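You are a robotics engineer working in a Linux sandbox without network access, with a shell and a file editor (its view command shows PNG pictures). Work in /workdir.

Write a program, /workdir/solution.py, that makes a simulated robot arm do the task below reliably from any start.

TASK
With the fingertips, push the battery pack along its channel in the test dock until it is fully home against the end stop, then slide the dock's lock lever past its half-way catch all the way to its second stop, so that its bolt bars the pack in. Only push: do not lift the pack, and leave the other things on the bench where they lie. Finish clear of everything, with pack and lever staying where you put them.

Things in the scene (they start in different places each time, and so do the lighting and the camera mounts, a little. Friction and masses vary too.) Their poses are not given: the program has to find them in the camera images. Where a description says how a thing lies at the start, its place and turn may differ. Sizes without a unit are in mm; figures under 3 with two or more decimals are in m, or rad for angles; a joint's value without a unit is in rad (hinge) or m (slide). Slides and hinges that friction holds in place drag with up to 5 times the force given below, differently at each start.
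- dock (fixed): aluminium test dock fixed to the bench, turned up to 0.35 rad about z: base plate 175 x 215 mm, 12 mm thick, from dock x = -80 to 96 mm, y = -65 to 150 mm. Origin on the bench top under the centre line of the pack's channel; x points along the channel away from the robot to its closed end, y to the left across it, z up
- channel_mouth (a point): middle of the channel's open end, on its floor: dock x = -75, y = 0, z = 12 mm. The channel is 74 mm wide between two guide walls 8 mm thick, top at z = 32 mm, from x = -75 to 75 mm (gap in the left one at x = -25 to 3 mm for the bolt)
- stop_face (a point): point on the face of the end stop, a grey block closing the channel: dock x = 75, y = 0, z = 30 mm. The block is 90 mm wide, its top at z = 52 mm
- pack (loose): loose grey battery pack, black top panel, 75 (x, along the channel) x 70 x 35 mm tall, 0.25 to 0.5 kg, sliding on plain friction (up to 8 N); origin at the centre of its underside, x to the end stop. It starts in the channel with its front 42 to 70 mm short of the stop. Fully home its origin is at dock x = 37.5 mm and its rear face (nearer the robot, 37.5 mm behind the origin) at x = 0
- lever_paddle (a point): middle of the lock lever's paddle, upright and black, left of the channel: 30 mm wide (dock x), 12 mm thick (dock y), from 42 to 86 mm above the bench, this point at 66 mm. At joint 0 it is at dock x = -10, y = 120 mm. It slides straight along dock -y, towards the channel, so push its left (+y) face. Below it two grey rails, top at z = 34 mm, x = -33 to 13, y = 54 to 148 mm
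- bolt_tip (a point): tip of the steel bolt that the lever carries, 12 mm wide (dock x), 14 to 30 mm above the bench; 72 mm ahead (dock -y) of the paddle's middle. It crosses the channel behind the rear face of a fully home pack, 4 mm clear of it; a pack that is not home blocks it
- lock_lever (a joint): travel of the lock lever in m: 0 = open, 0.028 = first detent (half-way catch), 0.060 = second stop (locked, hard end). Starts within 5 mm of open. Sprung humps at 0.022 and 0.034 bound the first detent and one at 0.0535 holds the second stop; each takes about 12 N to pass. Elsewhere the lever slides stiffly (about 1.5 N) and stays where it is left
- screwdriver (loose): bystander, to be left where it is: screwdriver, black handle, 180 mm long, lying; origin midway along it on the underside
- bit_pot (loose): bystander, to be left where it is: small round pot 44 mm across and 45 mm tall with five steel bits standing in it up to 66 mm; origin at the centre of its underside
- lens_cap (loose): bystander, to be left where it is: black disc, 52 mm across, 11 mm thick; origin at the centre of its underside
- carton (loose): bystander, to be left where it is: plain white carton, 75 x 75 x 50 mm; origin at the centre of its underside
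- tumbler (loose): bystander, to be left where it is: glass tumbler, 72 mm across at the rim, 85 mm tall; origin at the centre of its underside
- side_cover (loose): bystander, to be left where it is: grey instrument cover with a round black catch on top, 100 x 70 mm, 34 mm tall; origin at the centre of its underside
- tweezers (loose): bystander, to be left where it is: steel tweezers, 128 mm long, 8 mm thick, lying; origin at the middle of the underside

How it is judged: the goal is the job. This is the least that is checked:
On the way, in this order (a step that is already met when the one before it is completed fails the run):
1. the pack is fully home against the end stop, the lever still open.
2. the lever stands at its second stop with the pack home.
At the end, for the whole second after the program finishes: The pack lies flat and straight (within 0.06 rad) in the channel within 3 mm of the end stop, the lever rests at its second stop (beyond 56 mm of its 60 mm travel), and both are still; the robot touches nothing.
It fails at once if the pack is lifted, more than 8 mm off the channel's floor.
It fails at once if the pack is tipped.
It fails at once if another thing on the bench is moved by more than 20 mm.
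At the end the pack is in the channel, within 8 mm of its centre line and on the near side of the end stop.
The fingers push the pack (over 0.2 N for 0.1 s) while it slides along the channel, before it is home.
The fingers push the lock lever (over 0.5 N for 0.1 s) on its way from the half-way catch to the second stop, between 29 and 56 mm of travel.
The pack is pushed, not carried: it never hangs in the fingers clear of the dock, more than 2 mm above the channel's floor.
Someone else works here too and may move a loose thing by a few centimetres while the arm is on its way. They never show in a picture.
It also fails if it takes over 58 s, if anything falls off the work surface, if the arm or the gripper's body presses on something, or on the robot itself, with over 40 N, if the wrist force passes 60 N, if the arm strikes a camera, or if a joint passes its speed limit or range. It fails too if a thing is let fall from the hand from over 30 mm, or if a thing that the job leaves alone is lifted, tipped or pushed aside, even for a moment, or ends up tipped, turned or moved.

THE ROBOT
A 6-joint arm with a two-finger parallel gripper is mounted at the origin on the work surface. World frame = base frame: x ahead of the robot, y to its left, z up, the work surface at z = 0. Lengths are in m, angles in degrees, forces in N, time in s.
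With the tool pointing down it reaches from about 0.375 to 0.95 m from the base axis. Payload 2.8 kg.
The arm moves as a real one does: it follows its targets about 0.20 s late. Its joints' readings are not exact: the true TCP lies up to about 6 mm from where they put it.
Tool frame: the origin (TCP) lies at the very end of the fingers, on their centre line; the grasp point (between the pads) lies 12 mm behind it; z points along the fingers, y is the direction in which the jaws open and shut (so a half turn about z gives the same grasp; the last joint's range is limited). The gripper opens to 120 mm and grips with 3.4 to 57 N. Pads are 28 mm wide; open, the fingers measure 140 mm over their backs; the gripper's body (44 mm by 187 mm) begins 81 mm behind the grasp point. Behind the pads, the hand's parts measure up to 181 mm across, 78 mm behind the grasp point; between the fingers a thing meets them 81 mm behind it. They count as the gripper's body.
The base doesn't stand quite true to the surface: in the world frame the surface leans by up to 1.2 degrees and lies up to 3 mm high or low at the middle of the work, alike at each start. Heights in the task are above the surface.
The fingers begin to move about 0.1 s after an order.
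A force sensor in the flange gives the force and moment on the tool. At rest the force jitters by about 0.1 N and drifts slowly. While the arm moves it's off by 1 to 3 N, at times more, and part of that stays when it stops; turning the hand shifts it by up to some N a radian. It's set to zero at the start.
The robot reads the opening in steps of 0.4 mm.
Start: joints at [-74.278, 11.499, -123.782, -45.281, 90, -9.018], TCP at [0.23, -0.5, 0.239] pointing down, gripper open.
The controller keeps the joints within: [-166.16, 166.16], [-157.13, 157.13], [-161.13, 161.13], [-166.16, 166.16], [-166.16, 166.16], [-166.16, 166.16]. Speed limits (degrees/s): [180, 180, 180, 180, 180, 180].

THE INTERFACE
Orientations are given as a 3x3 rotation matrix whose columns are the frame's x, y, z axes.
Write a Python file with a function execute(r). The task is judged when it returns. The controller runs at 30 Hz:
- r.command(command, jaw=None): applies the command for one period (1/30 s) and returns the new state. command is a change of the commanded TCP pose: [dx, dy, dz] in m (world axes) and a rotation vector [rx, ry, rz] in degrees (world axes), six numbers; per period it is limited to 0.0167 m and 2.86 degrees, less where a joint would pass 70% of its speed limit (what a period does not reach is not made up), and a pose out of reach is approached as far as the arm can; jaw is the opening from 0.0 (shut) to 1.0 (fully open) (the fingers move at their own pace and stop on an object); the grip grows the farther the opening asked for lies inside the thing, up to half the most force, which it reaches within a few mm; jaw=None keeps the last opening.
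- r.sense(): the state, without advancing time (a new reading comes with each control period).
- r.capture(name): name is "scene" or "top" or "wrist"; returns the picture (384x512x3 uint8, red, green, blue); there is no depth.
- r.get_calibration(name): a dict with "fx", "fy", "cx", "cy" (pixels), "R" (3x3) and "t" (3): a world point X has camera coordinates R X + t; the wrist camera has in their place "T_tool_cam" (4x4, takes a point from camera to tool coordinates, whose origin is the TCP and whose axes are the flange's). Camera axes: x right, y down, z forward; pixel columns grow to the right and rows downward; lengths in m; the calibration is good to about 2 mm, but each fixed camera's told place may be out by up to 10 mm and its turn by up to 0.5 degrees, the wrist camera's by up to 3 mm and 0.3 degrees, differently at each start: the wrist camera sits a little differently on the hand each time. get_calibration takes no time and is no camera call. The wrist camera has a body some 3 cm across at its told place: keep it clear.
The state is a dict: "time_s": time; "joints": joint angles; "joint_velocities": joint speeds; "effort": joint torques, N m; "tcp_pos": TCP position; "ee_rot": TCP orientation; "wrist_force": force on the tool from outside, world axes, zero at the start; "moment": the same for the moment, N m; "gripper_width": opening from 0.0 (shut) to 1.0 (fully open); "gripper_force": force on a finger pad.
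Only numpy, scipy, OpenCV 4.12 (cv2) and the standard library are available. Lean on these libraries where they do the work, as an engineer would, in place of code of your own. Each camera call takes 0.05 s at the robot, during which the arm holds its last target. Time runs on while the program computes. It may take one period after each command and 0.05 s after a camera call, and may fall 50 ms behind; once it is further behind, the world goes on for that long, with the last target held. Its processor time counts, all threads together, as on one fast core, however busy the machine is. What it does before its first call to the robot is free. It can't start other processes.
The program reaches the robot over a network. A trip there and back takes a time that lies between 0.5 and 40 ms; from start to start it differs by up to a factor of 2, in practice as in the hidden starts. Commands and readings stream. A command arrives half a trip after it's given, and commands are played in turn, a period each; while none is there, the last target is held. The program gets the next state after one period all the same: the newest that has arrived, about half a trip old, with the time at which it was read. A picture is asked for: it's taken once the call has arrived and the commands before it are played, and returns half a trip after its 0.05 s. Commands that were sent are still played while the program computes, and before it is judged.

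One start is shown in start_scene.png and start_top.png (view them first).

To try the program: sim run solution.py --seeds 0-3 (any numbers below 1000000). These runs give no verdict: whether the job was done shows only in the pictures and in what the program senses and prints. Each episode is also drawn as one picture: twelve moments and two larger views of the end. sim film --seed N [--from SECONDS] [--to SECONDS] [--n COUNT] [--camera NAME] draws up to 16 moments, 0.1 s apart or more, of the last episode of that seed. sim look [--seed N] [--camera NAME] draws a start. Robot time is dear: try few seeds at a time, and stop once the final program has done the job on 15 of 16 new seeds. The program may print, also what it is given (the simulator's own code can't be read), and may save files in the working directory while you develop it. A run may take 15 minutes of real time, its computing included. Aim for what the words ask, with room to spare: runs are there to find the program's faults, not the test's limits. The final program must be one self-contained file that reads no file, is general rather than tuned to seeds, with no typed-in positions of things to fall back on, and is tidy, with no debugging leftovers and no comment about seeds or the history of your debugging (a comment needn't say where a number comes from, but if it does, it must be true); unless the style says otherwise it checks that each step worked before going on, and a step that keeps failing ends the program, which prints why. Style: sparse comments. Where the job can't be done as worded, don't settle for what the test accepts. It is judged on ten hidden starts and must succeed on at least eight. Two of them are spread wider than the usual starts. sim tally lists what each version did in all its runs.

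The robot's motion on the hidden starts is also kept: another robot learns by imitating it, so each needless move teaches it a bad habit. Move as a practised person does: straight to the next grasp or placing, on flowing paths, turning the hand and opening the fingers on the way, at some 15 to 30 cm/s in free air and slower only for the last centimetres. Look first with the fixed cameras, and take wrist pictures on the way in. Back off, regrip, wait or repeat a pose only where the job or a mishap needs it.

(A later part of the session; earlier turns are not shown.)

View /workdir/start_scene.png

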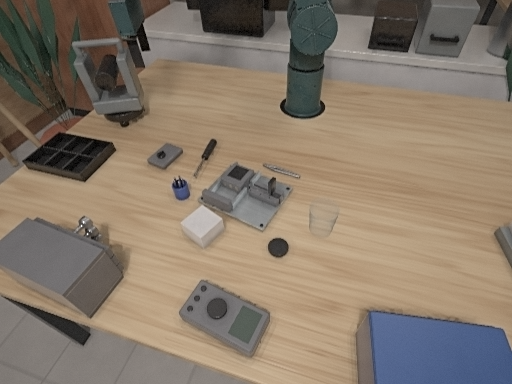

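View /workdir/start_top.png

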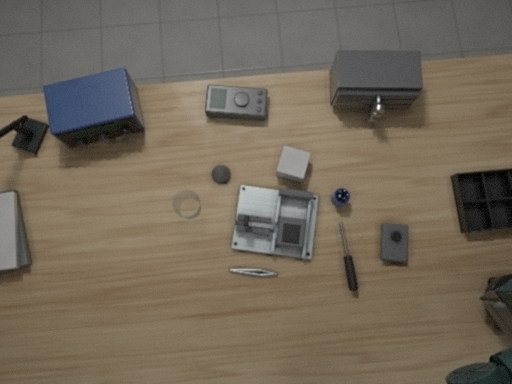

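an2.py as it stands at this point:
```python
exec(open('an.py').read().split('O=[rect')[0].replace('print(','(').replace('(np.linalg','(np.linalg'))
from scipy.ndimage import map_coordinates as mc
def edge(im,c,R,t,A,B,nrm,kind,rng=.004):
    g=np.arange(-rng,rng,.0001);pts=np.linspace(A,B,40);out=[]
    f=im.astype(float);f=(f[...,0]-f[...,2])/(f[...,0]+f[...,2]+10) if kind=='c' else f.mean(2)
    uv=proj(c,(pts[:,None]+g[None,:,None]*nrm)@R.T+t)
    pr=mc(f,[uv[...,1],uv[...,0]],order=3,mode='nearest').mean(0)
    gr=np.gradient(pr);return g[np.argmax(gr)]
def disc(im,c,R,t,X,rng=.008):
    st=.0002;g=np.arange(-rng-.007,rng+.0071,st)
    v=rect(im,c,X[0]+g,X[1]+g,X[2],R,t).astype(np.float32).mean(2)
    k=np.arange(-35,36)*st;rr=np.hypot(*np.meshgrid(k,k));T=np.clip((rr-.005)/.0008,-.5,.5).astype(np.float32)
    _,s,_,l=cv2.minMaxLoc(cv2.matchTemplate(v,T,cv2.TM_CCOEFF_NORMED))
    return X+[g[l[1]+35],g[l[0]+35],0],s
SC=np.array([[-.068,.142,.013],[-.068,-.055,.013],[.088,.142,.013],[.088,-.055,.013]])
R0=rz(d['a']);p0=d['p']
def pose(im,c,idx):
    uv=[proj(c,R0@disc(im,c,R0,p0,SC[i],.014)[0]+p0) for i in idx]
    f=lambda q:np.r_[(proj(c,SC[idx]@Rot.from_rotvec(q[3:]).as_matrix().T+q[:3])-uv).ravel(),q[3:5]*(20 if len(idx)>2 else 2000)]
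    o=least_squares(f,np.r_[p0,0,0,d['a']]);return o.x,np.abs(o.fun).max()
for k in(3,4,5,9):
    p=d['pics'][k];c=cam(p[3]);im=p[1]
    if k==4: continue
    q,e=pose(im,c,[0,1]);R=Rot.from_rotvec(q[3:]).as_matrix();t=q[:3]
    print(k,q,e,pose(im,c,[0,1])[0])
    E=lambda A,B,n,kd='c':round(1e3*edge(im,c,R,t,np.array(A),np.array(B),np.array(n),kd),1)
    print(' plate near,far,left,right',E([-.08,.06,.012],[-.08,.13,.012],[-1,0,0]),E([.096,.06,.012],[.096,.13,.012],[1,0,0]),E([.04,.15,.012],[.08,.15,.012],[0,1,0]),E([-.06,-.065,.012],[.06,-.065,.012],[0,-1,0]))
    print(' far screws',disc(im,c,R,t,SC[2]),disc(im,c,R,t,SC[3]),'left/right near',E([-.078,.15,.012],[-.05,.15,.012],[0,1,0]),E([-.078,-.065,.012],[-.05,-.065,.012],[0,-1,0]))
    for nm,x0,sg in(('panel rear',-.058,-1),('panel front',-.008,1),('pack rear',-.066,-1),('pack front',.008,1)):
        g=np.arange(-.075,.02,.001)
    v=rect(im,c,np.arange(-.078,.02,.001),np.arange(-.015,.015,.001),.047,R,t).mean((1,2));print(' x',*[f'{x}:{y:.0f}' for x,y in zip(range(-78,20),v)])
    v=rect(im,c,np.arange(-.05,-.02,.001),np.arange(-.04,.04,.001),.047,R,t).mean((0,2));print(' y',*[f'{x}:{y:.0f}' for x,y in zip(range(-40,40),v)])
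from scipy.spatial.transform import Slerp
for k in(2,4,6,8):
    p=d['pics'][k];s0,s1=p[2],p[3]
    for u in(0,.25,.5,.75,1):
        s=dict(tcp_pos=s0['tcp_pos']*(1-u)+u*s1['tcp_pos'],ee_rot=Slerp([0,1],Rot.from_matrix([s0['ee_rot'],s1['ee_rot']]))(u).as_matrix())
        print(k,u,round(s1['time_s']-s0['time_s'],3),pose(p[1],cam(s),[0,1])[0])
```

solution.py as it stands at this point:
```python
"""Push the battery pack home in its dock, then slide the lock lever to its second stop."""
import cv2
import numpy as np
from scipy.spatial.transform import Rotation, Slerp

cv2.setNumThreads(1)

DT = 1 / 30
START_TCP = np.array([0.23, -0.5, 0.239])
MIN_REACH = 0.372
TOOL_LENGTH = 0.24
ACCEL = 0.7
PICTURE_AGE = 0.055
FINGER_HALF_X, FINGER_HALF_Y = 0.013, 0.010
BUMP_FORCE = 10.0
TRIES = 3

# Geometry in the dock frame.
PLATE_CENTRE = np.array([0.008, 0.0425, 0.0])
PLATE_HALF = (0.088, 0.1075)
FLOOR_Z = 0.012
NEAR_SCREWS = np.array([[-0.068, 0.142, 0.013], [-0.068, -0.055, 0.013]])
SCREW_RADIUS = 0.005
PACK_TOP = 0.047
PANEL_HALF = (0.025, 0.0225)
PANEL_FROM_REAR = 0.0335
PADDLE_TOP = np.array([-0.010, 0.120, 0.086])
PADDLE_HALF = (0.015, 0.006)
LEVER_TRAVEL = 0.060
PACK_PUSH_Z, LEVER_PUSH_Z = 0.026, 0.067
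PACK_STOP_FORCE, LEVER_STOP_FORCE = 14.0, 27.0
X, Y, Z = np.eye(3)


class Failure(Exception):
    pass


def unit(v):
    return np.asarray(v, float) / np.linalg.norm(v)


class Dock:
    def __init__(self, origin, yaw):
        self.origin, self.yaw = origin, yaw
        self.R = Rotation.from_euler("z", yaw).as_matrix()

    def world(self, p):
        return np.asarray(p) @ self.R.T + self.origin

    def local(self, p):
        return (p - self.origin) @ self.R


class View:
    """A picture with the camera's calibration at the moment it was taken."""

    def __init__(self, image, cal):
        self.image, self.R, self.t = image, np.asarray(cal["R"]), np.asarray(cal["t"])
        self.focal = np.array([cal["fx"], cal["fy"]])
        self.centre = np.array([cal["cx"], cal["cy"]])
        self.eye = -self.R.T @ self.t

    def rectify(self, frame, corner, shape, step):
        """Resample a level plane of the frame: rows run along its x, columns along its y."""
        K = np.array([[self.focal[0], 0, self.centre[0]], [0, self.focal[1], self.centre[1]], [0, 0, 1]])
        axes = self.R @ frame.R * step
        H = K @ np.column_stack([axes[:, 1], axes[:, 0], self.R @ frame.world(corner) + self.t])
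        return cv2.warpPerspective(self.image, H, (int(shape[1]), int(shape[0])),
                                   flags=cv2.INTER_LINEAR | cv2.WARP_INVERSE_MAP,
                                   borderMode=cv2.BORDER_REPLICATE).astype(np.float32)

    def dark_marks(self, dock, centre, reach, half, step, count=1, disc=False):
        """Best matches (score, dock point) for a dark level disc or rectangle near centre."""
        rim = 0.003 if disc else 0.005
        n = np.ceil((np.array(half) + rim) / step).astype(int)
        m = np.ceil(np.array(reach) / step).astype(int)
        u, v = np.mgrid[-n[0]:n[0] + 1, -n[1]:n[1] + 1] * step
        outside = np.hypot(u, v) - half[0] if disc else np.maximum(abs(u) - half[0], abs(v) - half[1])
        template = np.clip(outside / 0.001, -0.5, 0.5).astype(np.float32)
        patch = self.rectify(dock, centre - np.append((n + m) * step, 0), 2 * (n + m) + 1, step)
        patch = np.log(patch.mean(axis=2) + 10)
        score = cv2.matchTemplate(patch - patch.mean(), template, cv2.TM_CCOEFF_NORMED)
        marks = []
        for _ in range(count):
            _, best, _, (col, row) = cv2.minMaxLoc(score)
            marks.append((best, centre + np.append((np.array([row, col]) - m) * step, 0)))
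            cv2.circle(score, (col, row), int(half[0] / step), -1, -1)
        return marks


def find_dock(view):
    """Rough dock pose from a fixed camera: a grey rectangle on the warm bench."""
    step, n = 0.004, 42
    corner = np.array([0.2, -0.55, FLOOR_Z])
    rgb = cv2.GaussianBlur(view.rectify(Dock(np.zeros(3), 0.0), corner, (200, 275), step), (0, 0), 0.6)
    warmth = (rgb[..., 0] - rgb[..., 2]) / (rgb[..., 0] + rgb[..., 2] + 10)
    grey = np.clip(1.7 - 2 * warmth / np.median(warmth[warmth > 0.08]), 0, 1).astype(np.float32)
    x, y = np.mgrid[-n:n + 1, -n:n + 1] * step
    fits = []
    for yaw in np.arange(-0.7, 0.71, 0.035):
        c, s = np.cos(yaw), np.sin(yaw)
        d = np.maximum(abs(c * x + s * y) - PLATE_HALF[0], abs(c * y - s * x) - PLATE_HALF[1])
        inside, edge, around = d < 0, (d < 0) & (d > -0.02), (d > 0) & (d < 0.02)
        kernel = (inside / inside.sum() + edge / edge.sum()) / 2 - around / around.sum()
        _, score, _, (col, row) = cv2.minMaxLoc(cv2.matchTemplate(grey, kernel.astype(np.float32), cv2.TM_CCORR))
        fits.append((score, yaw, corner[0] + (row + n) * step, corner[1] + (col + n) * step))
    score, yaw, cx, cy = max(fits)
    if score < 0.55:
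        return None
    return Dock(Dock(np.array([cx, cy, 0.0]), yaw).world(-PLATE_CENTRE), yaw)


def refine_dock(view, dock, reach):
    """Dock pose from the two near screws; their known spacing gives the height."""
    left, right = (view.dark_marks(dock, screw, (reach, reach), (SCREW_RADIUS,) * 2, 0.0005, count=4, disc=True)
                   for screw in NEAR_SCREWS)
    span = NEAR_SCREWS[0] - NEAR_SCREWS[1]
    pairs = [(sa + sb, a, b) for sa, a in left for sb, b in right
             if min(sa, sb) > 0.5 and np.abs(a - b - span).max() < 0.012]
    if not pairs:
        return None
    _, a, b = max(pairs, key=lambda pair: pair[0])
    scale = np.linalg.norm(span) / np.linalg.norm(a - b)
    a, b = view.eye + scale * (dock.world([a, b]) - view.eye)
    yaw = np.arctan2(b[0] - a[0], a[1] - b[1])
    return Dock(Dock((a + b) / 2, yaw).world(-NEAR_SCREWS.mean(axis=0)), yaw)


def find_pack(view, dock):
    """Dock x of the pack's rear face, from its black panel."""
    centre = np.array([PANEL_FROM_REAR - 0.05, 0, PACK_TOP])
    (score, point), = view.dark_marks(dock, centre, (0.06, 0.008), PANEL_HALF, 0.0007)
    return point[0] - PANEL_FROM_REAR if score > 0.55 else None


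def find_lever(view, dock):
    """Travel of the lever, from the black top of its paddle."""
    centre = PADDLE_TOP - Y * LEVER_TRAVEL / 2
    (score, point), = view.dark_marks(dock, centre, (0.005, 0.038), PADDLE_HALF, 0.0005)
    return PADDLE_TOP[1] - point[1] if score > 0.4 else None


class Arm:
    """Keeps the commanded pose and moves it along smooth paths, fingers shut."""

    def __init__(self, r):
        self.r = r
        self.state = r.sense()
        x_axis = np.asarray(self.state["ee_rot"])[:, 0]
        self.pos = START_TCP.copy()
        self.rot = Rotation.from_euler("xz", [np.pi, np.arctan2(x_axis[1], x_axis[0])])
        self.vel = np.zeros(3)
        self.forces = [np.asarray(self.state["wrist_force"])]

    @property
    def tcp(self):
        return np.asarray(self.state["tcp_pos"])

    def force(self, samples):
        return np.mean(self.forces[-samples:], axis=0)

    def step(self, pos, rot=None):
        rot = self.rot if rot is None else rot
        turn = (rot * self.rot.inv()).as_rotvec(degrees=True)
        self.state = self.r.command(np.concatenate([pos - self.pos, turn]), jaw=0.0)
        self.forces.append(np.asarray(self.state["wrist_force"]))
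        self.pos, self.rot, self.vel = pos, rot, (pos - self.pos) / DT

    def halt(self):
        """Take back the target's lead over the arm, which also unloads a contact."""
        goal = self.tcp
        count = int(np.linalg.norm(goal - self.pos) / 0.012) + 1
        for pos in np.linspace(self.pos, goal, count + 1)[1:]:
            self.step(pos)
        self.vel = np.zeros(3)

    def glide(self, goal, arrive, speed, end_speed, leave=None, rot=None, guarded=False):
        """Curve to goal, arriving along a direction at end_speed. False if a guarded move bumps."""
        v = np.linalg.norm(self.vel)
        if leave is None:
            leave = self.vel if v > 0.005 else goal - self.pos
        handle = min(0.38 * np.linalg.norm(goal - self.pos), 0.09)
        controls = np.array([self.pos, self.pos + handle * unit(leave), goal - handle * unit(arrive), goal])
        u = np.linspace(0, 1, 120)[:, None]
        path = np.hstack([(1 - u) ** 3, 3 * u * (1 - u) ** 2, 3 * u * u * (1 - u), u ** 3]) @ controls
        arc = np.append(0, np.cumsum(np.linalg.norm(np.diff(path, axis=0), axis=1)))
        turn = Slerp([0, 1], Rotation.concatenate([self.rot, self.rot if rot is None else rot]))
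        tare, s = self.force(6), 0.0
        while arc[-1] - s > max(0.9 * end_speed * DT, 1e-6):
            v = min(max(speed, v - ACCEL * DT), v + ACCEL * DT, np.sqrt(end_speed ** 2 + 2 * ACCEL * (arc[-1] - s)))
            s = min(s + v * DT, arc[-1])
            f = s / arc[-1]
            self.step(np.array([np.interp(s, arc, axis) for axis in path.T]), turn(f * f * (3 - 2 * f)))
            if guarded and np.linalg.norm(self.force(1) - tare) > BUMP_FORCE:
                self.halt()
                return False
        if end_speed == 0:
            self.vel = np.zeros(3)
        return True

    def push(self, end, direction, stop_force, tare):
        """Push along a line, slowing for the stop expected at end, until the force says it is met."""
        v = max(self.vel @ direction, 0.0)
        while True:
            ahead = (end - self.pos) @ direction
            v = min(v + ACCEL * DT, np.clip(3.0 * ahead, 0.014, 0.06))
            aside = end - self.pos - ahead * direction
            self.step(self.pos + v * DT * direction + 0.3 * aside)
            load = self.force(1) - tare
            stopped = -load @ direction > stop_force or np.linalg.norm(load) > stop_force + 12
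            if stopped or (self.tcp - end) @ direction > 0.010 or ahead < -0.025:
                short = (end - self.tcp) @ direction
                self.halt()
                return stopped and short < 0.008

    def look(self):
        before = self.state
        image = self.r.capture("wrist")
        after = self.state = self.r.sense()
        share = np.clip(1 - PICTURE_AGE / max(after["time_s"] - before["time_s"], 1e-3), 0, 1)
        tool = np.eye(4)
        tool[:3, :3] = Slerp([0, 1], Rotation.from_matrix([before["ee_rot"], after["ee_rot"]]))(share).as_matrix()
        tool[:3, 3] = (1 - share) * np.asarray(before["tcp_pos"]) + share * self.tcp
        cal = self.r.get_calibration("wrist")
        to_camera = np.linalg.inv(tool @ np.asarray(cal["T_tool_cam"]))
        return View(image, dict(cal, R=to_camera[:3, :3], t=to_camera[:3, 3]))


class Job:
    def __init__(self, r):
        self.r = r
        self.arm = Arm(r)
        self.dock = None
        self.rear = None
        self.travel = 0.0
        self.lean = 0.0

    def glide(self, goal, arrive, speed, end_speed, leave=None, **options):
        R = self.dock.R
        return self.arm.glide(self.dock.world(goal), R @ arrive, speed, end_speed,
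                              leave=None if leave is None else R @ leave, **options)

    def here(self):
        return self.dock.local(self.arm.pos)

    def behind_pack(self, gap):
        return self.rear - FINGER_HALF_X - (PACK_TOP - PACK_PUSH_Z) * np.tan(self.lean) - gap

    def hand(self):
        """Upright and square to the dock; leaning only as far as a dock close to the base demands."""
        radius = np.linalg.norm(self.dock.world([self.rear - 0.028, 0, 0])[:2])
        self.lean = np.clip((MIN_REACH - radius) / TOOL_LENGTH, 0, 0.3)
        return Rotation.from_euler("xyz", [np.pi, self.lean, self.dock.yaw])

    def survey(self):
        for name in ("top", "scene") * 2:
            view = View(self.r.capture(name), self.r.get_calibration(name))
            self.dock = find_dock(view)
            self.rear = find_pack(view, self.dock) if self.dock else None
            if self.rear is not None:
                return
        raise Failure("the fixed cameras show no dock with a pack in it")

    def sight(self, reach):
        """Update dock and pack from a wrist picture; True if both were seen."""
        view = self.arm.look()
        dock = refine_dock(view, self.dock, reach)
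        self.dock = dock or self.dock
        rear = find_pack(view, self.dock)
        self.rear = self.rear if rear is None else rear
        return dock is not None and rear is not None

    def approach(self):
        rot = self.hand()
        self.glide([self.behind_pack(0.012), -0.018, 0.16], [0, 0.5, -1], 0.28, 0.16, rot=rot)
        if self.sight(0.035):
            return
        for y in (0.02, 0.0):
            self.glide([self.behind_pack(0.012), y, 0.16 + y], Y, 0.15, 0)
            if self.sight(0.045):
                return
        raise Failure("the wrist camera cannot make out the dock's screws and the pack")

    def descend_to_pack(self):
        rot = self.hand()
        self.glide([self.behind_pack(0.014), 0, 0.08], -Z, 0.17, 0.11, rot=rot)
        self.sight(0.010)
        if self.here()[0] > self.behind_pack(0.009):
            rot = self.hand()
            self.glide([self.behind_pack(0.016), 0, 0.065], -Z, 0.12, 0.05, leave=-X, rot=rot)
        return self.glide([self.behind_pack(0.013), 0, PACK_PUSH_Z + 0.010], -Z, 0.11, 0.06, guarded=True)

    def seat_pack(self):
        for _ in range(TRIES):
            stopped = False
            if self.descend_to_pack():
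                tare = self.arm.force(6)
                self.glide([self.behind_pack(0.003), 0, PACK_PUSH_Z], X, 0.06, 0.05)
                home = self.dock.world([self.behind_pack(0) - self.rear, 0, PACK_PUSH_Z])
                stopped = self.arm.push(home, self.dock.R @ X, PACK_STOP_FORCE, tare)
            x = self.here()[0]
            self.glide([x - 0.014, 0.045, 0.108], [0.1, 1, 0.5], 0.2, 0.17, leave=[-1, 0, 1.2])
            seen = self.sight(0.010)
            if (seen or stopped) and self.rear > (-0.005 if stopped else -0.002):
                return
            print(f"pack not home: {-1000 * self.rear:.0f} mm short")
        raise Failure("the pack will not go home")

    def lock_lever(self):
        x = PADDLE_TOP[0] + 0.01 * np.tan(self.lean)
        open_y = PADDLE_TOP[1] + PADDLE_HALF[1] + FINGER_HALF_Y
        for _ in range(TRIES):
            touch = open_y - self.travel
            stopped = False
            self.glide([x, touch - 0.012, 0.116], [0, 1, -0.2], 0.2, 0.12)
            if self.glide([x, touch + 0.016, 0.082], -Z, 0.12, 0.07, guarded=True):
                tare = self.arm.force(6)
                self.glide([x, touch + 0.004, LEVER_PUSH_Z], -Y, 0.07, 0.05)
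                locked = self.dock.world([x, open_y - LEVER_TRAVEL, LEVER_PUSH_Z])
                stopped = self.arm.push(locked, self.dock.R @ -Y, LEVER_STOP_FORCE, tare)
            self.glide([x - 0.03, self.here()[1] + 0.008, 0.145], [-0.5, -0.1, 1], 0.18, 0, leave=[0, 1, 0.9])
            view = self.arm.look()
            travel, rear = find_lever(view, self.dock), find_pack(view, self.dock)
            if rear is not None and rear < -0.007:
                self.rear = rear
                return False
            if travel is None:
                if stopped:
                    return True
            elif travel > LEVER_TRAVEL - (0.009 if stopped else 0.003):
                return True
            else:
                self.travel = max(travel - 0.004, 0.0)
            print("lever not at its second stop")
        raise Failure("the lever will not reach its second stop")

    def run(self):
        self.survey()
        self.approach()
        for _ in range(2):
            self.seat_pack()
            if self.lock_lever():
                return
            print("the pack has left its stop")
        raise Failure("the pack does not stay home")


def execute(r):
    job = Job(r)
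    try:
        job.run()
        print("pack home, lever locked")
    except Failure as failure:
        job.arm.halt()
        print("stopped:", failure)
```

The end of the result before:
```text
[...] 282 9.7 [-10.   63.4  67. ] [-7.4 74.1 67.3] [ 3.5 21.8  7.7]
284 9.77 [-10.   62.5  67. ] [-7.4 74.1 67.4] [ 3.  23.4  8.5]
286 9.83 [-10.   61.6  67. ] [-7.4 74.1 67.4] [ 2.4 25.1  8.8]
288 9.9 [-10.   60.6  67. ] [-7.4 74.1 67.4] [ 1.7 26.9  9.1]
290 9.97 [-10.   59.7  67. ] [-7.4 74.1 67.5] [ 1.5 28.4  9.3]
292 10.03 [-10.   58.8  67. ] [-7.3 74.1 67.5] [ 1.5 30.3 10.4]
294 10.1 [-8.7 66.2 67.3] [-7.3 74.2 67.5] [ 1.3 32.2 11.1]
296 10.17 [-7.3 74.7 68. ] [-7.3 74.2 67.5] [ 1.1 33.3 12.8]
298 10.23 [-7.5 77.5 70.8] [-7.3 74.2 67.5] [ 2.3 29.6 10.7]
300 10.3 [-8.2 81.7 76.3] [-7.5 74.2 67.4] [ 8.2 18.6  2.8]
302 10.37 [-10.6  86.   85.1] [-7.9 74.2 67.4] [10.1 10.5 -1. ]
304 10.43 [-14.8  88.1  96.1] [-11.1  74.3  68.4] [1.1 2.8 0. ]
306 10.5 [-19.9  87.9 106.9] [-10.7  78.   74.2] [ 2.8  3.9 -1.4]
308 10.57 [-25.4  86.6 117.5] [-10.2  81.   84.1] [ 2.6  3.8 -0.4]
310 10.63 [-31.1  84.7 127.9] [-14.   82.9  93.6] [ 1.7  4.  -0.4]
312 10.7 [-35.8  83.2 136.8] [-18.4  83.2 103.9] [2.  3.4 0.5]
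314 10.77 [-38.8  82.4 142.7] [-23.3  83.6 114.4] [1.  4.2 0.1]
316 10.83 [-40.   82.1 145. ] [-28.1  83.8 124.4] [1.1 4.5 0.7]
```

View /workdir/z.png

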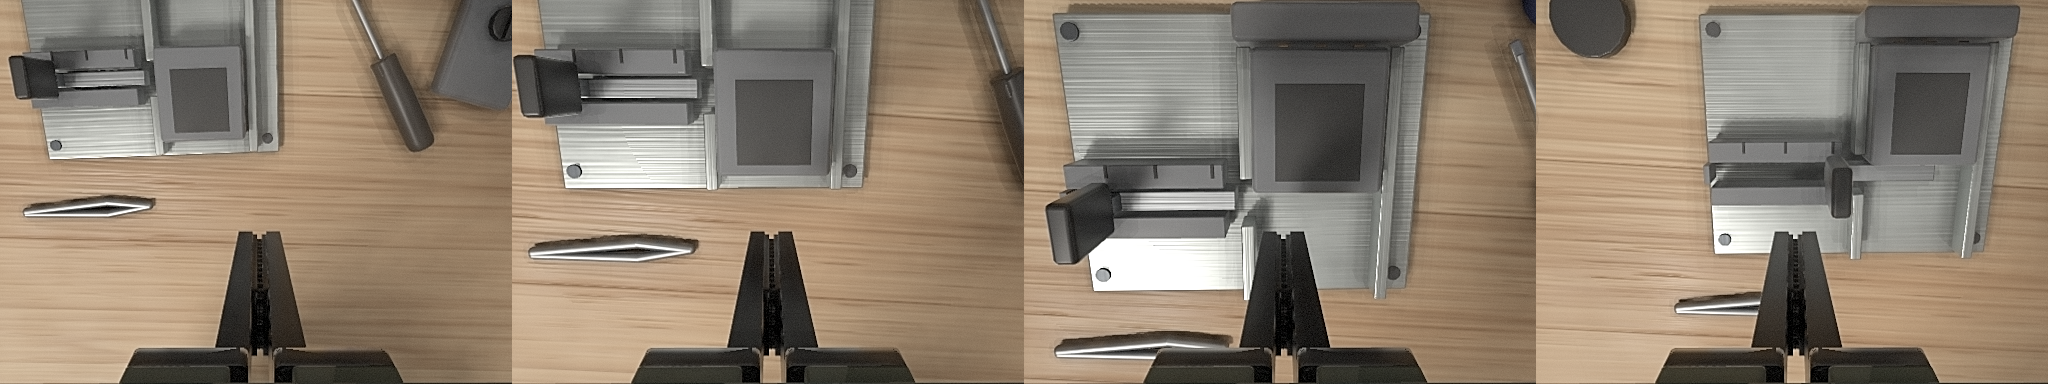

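```bash
cd /workdir; python3 - <<'E'
s=open('solution.py').read()
def rp(a,b):
    global s
    assert s.count(a)==1,a
    s=s.replace(a,b)
rp("PANEL_FROM_REAR = 0.0335","PANEL_FROM_REAR = 0.0315")
rp("PACK_STOP_FORCE, LEVER_STOP_FORCE = 14.0, 27.0\n","PACK_STOP_FORCE, LEVER_STOP_FORCE = 11.0, 22.0\nPACK_END_SPEED, LEVER_END_SPEED = 0.016, 0.03\n")
rp("np.arange(-0.7, 0.71, 0.035)","np.arange(-0.66, 0.67, 0.022)")
rp("""    pairs = [(sa + sb, a, b) for sa, a in left for sb, b in right
             if min(sa, sb) > 0.5 and np.abs(a - b - span).max() < 0.012]""","""    pairs = [(sa + sb - 25 * np.linalg.norm(a - b - span), a, b) for sa, a in left for sb, b in right
             if min(sa, sb) > 0.45 and np.abs(a - b - span).max() < 0.011]""")
rp('''    def halt(self):
        """Take back the target's lead over the arm, which also unloads a contact."""
        goal = self.tcp
''','''    def halt(self, recoil=0.0):
        """Take back the target's lead over the arm, which also unloads a contact."""
        goal = self.tcp + recoil
''')
a=s.index("    def push(");b=s.index("    def look(")
s=s[:a]+'''    def push(self, end, direction, end_speed, stop_force, tare):
        """Push along a line to the stop expected at end. False if blocked short of it or it is not felt."""
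        v = max(self.vel @ direction, 0.0)
        while True:
            ahead = (end - self.pos) @ direction
            v = min(v + ACCEL * DT, np.clip(4.0 * (ahead - 0.002), end_speed, 0.07))
            aside = end - self.pos - ahead * direction
            self.step(self.pos + v * DT * direction + 0.3 * aside)
            load = self.force(1) - tare
            short = (end - self.tcp) @ direction
            pressed = -load @ direction > stop_force
            jammed = np.linalg.norm(load) > stop_force + 13
            if (pressed and short < 0.005) or jammed or short < -0.010 or ahead < -0.030:
                self.halt(-0.004 * direction)
                return pressed and short < 0.008

'''+s[b:]
rp("self.dock.R @ X, PACK_STOP_FORCE","self.dock.R @ X, PACK_END_SPEED, PACK_STOP_FORCE")
rp("self.dock.R @ -Y, LEVER_STOP_FORCE","self.dock.R @ -Y, LEVER_END_SPEED, LEVER_STOP_FORCE")
rp("[x - 0.014, 0.045, 0.108], [0.1, 1, 0.5], 0.2, 0.17, leave=[-1, 0, 1.2]","[x - 0.016, 0.04, 0.108], [0.15, 1, 0.7], 0.2, 0.17, leave=[-1, 0, 0.6]")
rp("leave=[0, 1, 0.9]","leave=[0, 1, 0.6]")
rp("self.here()[1] + 0.008","self.here()[1] + 0.004")
open('solution.py','w').write(s)
E
sed -i 's/def _pu2(s,end,d,f,tare)/def _pu2(s,end,d,v,f,tare)/; s/_pu(s,end,d,f,tare)/_pu(s,end,d,v,f,tare)/' tail.txt
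cat solution.py tail.txt > dev.py; sim run dev.py --seeds 11-14; python3 rep.py 4
```

View /workdir/z.png

```text
seed 11: ran (11.06 s, 0.07 s of it while the program computed)
  peaks (forces smoothed over 0.04 s; joint_speed as a share of its limit): {'wrist_N': 32.46, 'joint_speed': 0.27}
  printed:
    pack home, lever locked
seed 12: ran (11.27 s, 0.06 s of it while the program computed)
  peaks (forces smoothed over 0.04 s; joint_speed as a share of its limit): {'wrist_N': 37.36, 'joint_speed': 0.28}
  printed:
    pack home, lever locked
seed 13: ran (11.37 s, 0.05 s of it while the program computed)
  peaks (forces smoothed over 0.04 s; joint_speed as a share of its limit): {'wrist_N': 37.45, 'joint_speed': 0.21}
  printed:
    pack home, lever locked
seed 14: ran (10.98 s, 0.07 s of it while the program computed)
  peaks (forces smoothed over 0.04 s; joint_speed as a share of its limit): {'wrist_N': 34.62, 'joint_speed': 0.25}
  printed:
    pack home, lever locked
seed 11 drawn, picture: /workdir/pics/film_7_11.png
seed 12 drawn, picture: /workdir/pics/film_7_12.png
seed 13 drawn, picture: /workdir/pics/film_7_13.png
seed 14 drawn, picture: /workdir/pics/film_7_14.png
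4 run
d/r_1799223280252.pkl 
  find [621.6  85.2   0. ] -8.8 [0.94] pack=-68.2 [0.9, 0.45] [0.8, 0.63] 
  refi [603.2  72.6  -9.7] -9.7 [0.86] pack=-68.2 [0.91, 0.26] [0.93, 0.28] 
  refi [603.8  73.3  -7. ] -9.6 [0.88] pack=-68.2 
  PUSH ok=True maxpos -2.6 Fmax 21.5 Fmax en route 1.7 med 1.1 z 25.2 [0.82, 0.28] [0.87, 0.45] 
  refi [602.2  73.6  -6.4] -9.7 [0.85] pack=0.4 
  PUSH ok=True maxpos -1.4 Fmax 28.4 Fmax en route 18.6 med 5.6 z 64.5 [0.78] lever=60.5 [0.92] pack=1.8 
  minz over paddle 110.4 max y 150.2 j3 -141.3
d/r_1799223280483.pkl 
  find [470.9 134.3   0. ] -12.6 [0.94] pack=-59.8 [0.96, 0.53] [0.94, 0.55] 
  refi [468.8 123.3  -6. ] -13.0 [0.96] pack=-60.5 [0.94, 0.27] [0.95, 0.27] 
  refi [469.1 123.8  -3.4] -13.0 [0.94] pack=-60.5 
  PUSH ok=True maxpos -2.9 Fmax 18.7 Fmax en route 2.4 med 1.3 z 25.2 [0.91, 0.27] [0.91, 0.32] 
  refi [469.6 123.2  -4. ] -12.9 [0.94] pack=0.4 
  PUSH ok=True maxpos 0.4 Fmax 29.7 Fmax en route 16.1 med 3.7 z 66.6 [0.69] lever=60.0 [0.92] pack=0.4 
  minz over paddle 112.7 max y 149.9 j3 -154.1
d/r_1799223280484.pkl 
  find [515.4  26.9   0. ] 15.1 [0.94] pack=-52.1 [0.95, 0.53] [0.9, 0.57] 
  refi [512.4  16.7  -7.9] 14.4 [0.96] pack=-52.8 [0.94, 0.29] [0.93, 0.3] 
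  refi [512.6  17.4  -5.9] 14.5 [0.94] pack=-52.8 
  PUSH ok=True maxpos -0.8 Fmax 20.9 Fmax en route 2.2 med 1.1 z 25.3 [0.92, 0.28] [0.9, 0.32] 
  refi [512.9  17.6  -4.7] 14.8 [0.94] pack=-0.3 
  PUSH ok=True maxpos 1.6 Fmax 30.1 Fmax en route 20.0 med 6.3 z 67.0 [0.6] lever=62.0 [0.95] pack=-0.3 
  minz over paddle 111.7 max y 150.4 j3 -147.0
d/r_1799223281366.pkl 
  find [495.5 -40.1   0. ] -17.6 [0.93] pack=-67.5 [0.92, 0.48] [0.85, 0.58] 
  refi [498.6 -34.5 -15.4] -18.7 [0.91] pack=-66.1 [0.96, 0.27] [0.88, 0.41] 
  refi [497.5 -39.5 -10.8] -18.9 [0.82] pack=-65.4 
  PUSH ok=True maxpos 0.2 Fmax 18.3 Fmax en route 2.1 med 1.1 z 25.3 [0.94, 0.24] [0.86, 0.3] 
  refi [496.1 -39.3  -7.9] -19.0 [0.78] pack=1.1 
  PUSH ok=True maxpos -0.8 Fmax 28.6 Fmax en route 19.9 med 6.8 z 64.7 [0.54] lever=61.5 [0.92] pack=1.8 
  minz over paddle 110.6 max y 150.0 j3 -151.1
```

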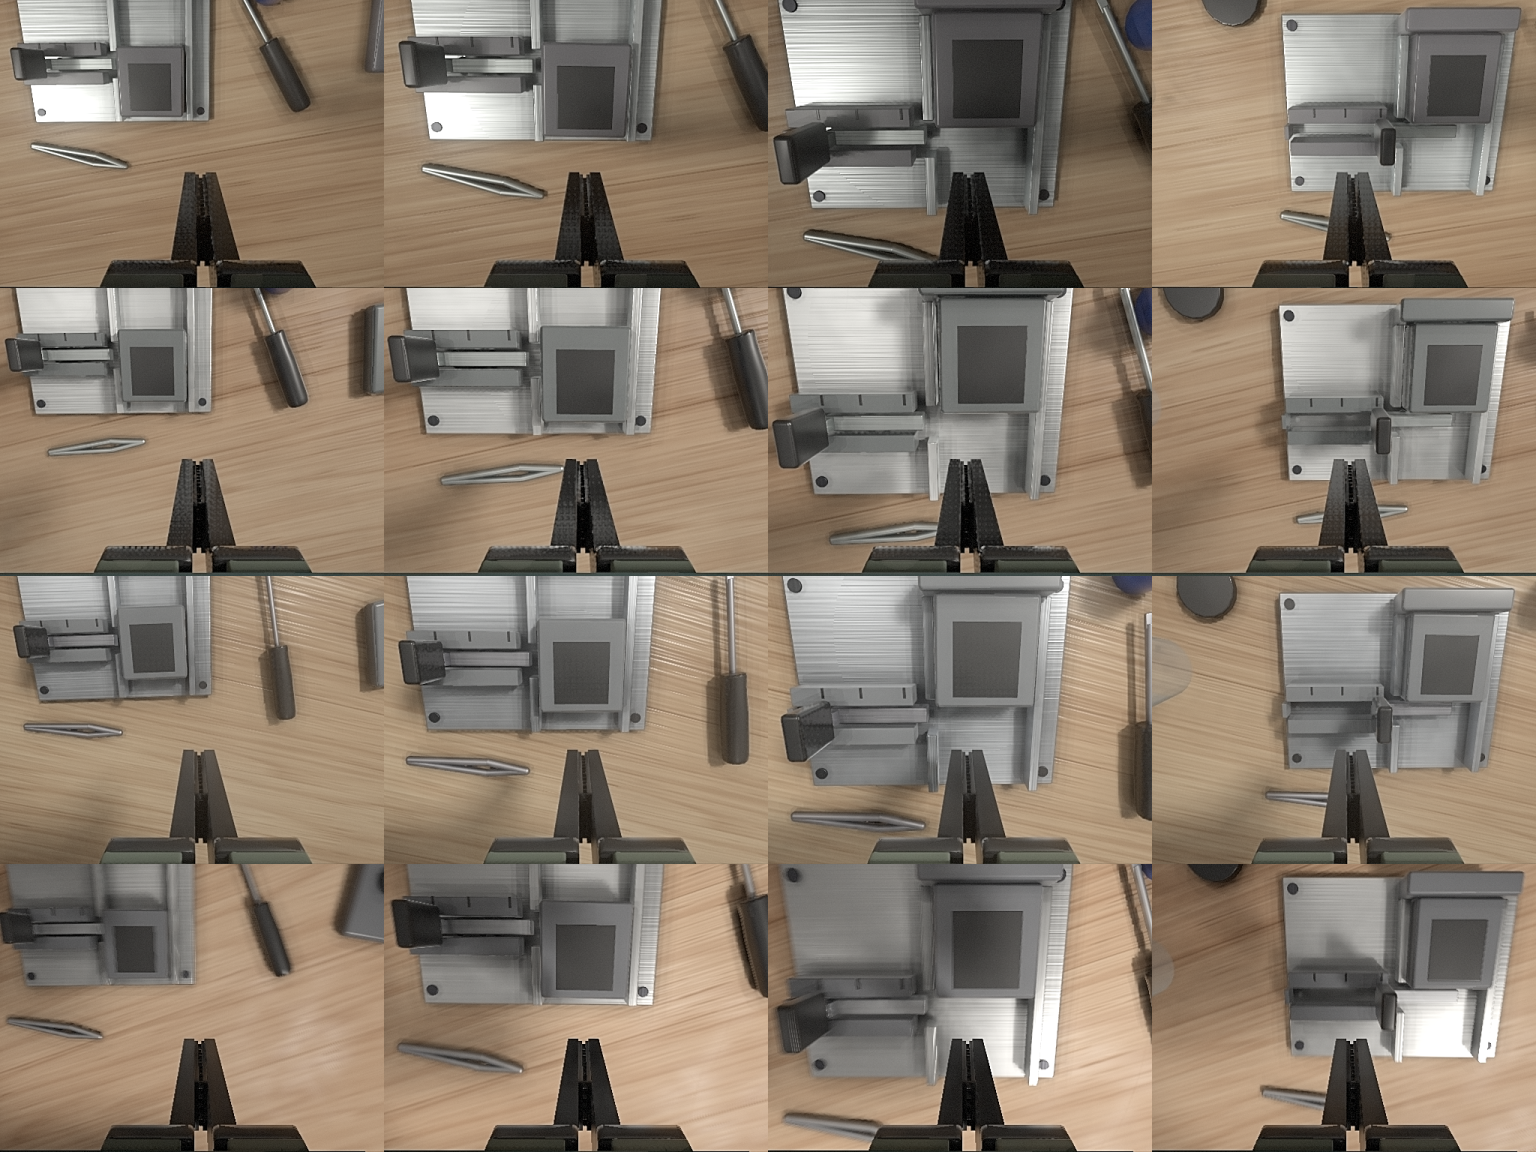

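```bash
cd /workdir; cat > an3.py <<'E'
exec(open('an2.py').read().split('for k in(3,4')[0])
obs=[]
R=rz(.067);t=np.array([.493,.010,-.007]);SC[2:,0]=.084;SC[2,1]=.141
from scipy.spatial.transform import Slerp
for k in range(10):
    p=d['pics'][k];s0,s1=p[2],p[3];u=.2
    s=dict(tcp_pos=s0['tcp_pos']*(1-u)+u*s1['tcp_pos'],ee_rot=Slerp([0,1],Rot.from_matrix([s0['ee_rot'],s1['ee_rot']]))(u).as_matrix());c=cam(s)
    for i in range(4):
        X,sc=disc(p[1],c,R,t,SC[i],.006);uv=proj(c,R@X+t)
        if sc>.8 and 8<uv[0]<504 and 6<uv[1]<376 and not(i%2 and k>6):obs.append((c,i,uv))
def f(q,fixk):
    X=q[:12].reshape(4,3);o=[]
    for c,i,uv in obs:
        v=Rot.from_rotvec(q[13:16]).apply(c['R']@X[i]+c['t'])+q[16:19];n=v[:2]/v[2];n=n*(1+(0 if fixk else q[12])*(n@n))
        o+=list(n*c['fx']+[c['cx'],c['cy']]-uv)
    return np.r_[o,q[13:16]/.003*.3,q[16:19]/.002*.3]
for fk in(1,0):
    o=least_squares(f,np.r_[(SC@R.T+t).ravel(),np.zeros(7)],args=(fk,));X=o.x[:12].reshape(4,3)
    print(len(obs),o.fun.std(),'k',o.x[12:],'\n',(X-t)@R,np.linalg.norm(X[0]-X[1]))
for fn in sorted(glob.glob('d/r_*'))[-4:]:
    ev,log,views=pickle.load(open(fn,'rb'));F=np.array([l[1]['wrist_force'] for l in log])
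    print([(F[e[2][0]:e[1]+8][np.linalg.norm(F[e[2][0]:e[1]+8],axis=1).argmax()].round(1), F[e[1]:e[1]+12,2].round(0)) for e in ev if e[0]=='push'])
E
python3 an3.py
```

```text
17 0.2426639861528988 k [-15.4851  -0.0007  -0.0016  -0.0065  -0.0006  -0.0011  -0.0015] 
 [[-0.0674  0.1368  0.0185]
 [-0.0686 -0.0531  0.0259]
 [ 0.0825  0.1358  0.0172]
 [ 0.0812 -0.0562  0.0142]] 0.19009052032959564
17 0.2418763694321062 k [-0.0024 -0.0005 -0.0022 -0.0065 -0.0005 -0.001  -0.0016] 
 [[-0.0673  0.1367  0.0186]
 [-0.0685 -0.0532  0.026 ]
 [ 0.0826  0.1356  0.0174]
 [ 0.0813 -0.0564  0.0143]] 0.19005621640319792
[(array([-20.5,  -1.7,  21.8]), array([22., 21., 19., 17., 11.,  1.,  1.,  1.,  0., -0., -0., -0.])), (array([ 22.9,  23.9, -20. ]), array([-20., -19., -17., -13.,  -8.,  -5.,  -2.,   0.,   1.,  -0.,  -1.,  -0.]))]
[(array([-18.6,   0. ,  18.2]), array([17., 17., 18., 14.,  9., -0., -0.,  0., -0., -1., -1., -0.])), (array([ 17.2,  25.7, -20.9]), array([-21., -20., -22., -16., -10.,  -6.,  -4.,  -1.,   0.,  -1.,  -1.,  -0.]))]
[(array([-20.2,  -2.4,  21.7]), array([20., 20., 22., 20., 13.,  1., -0., -0., -1., -1., -2., -2.])), (array([-17.3,  27.3,  15.9]), array([16., 16., 14., 11.,  5.,  2., -1., -0., -1., -2., -1.,  0.]))]
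[(array([-16.8,   3.7,  19.7]), array([18., 19., 20., 18., 13.,  1., -0.,  1., -0., -1., -0., -1.])), (array([ 21.4,  23.3, -12. ]), array([-12., -11., -14., -15.,  -9.,  -4.,   1.,   1.,  -1.,  -1.,  -1.,  -0.]))]
```

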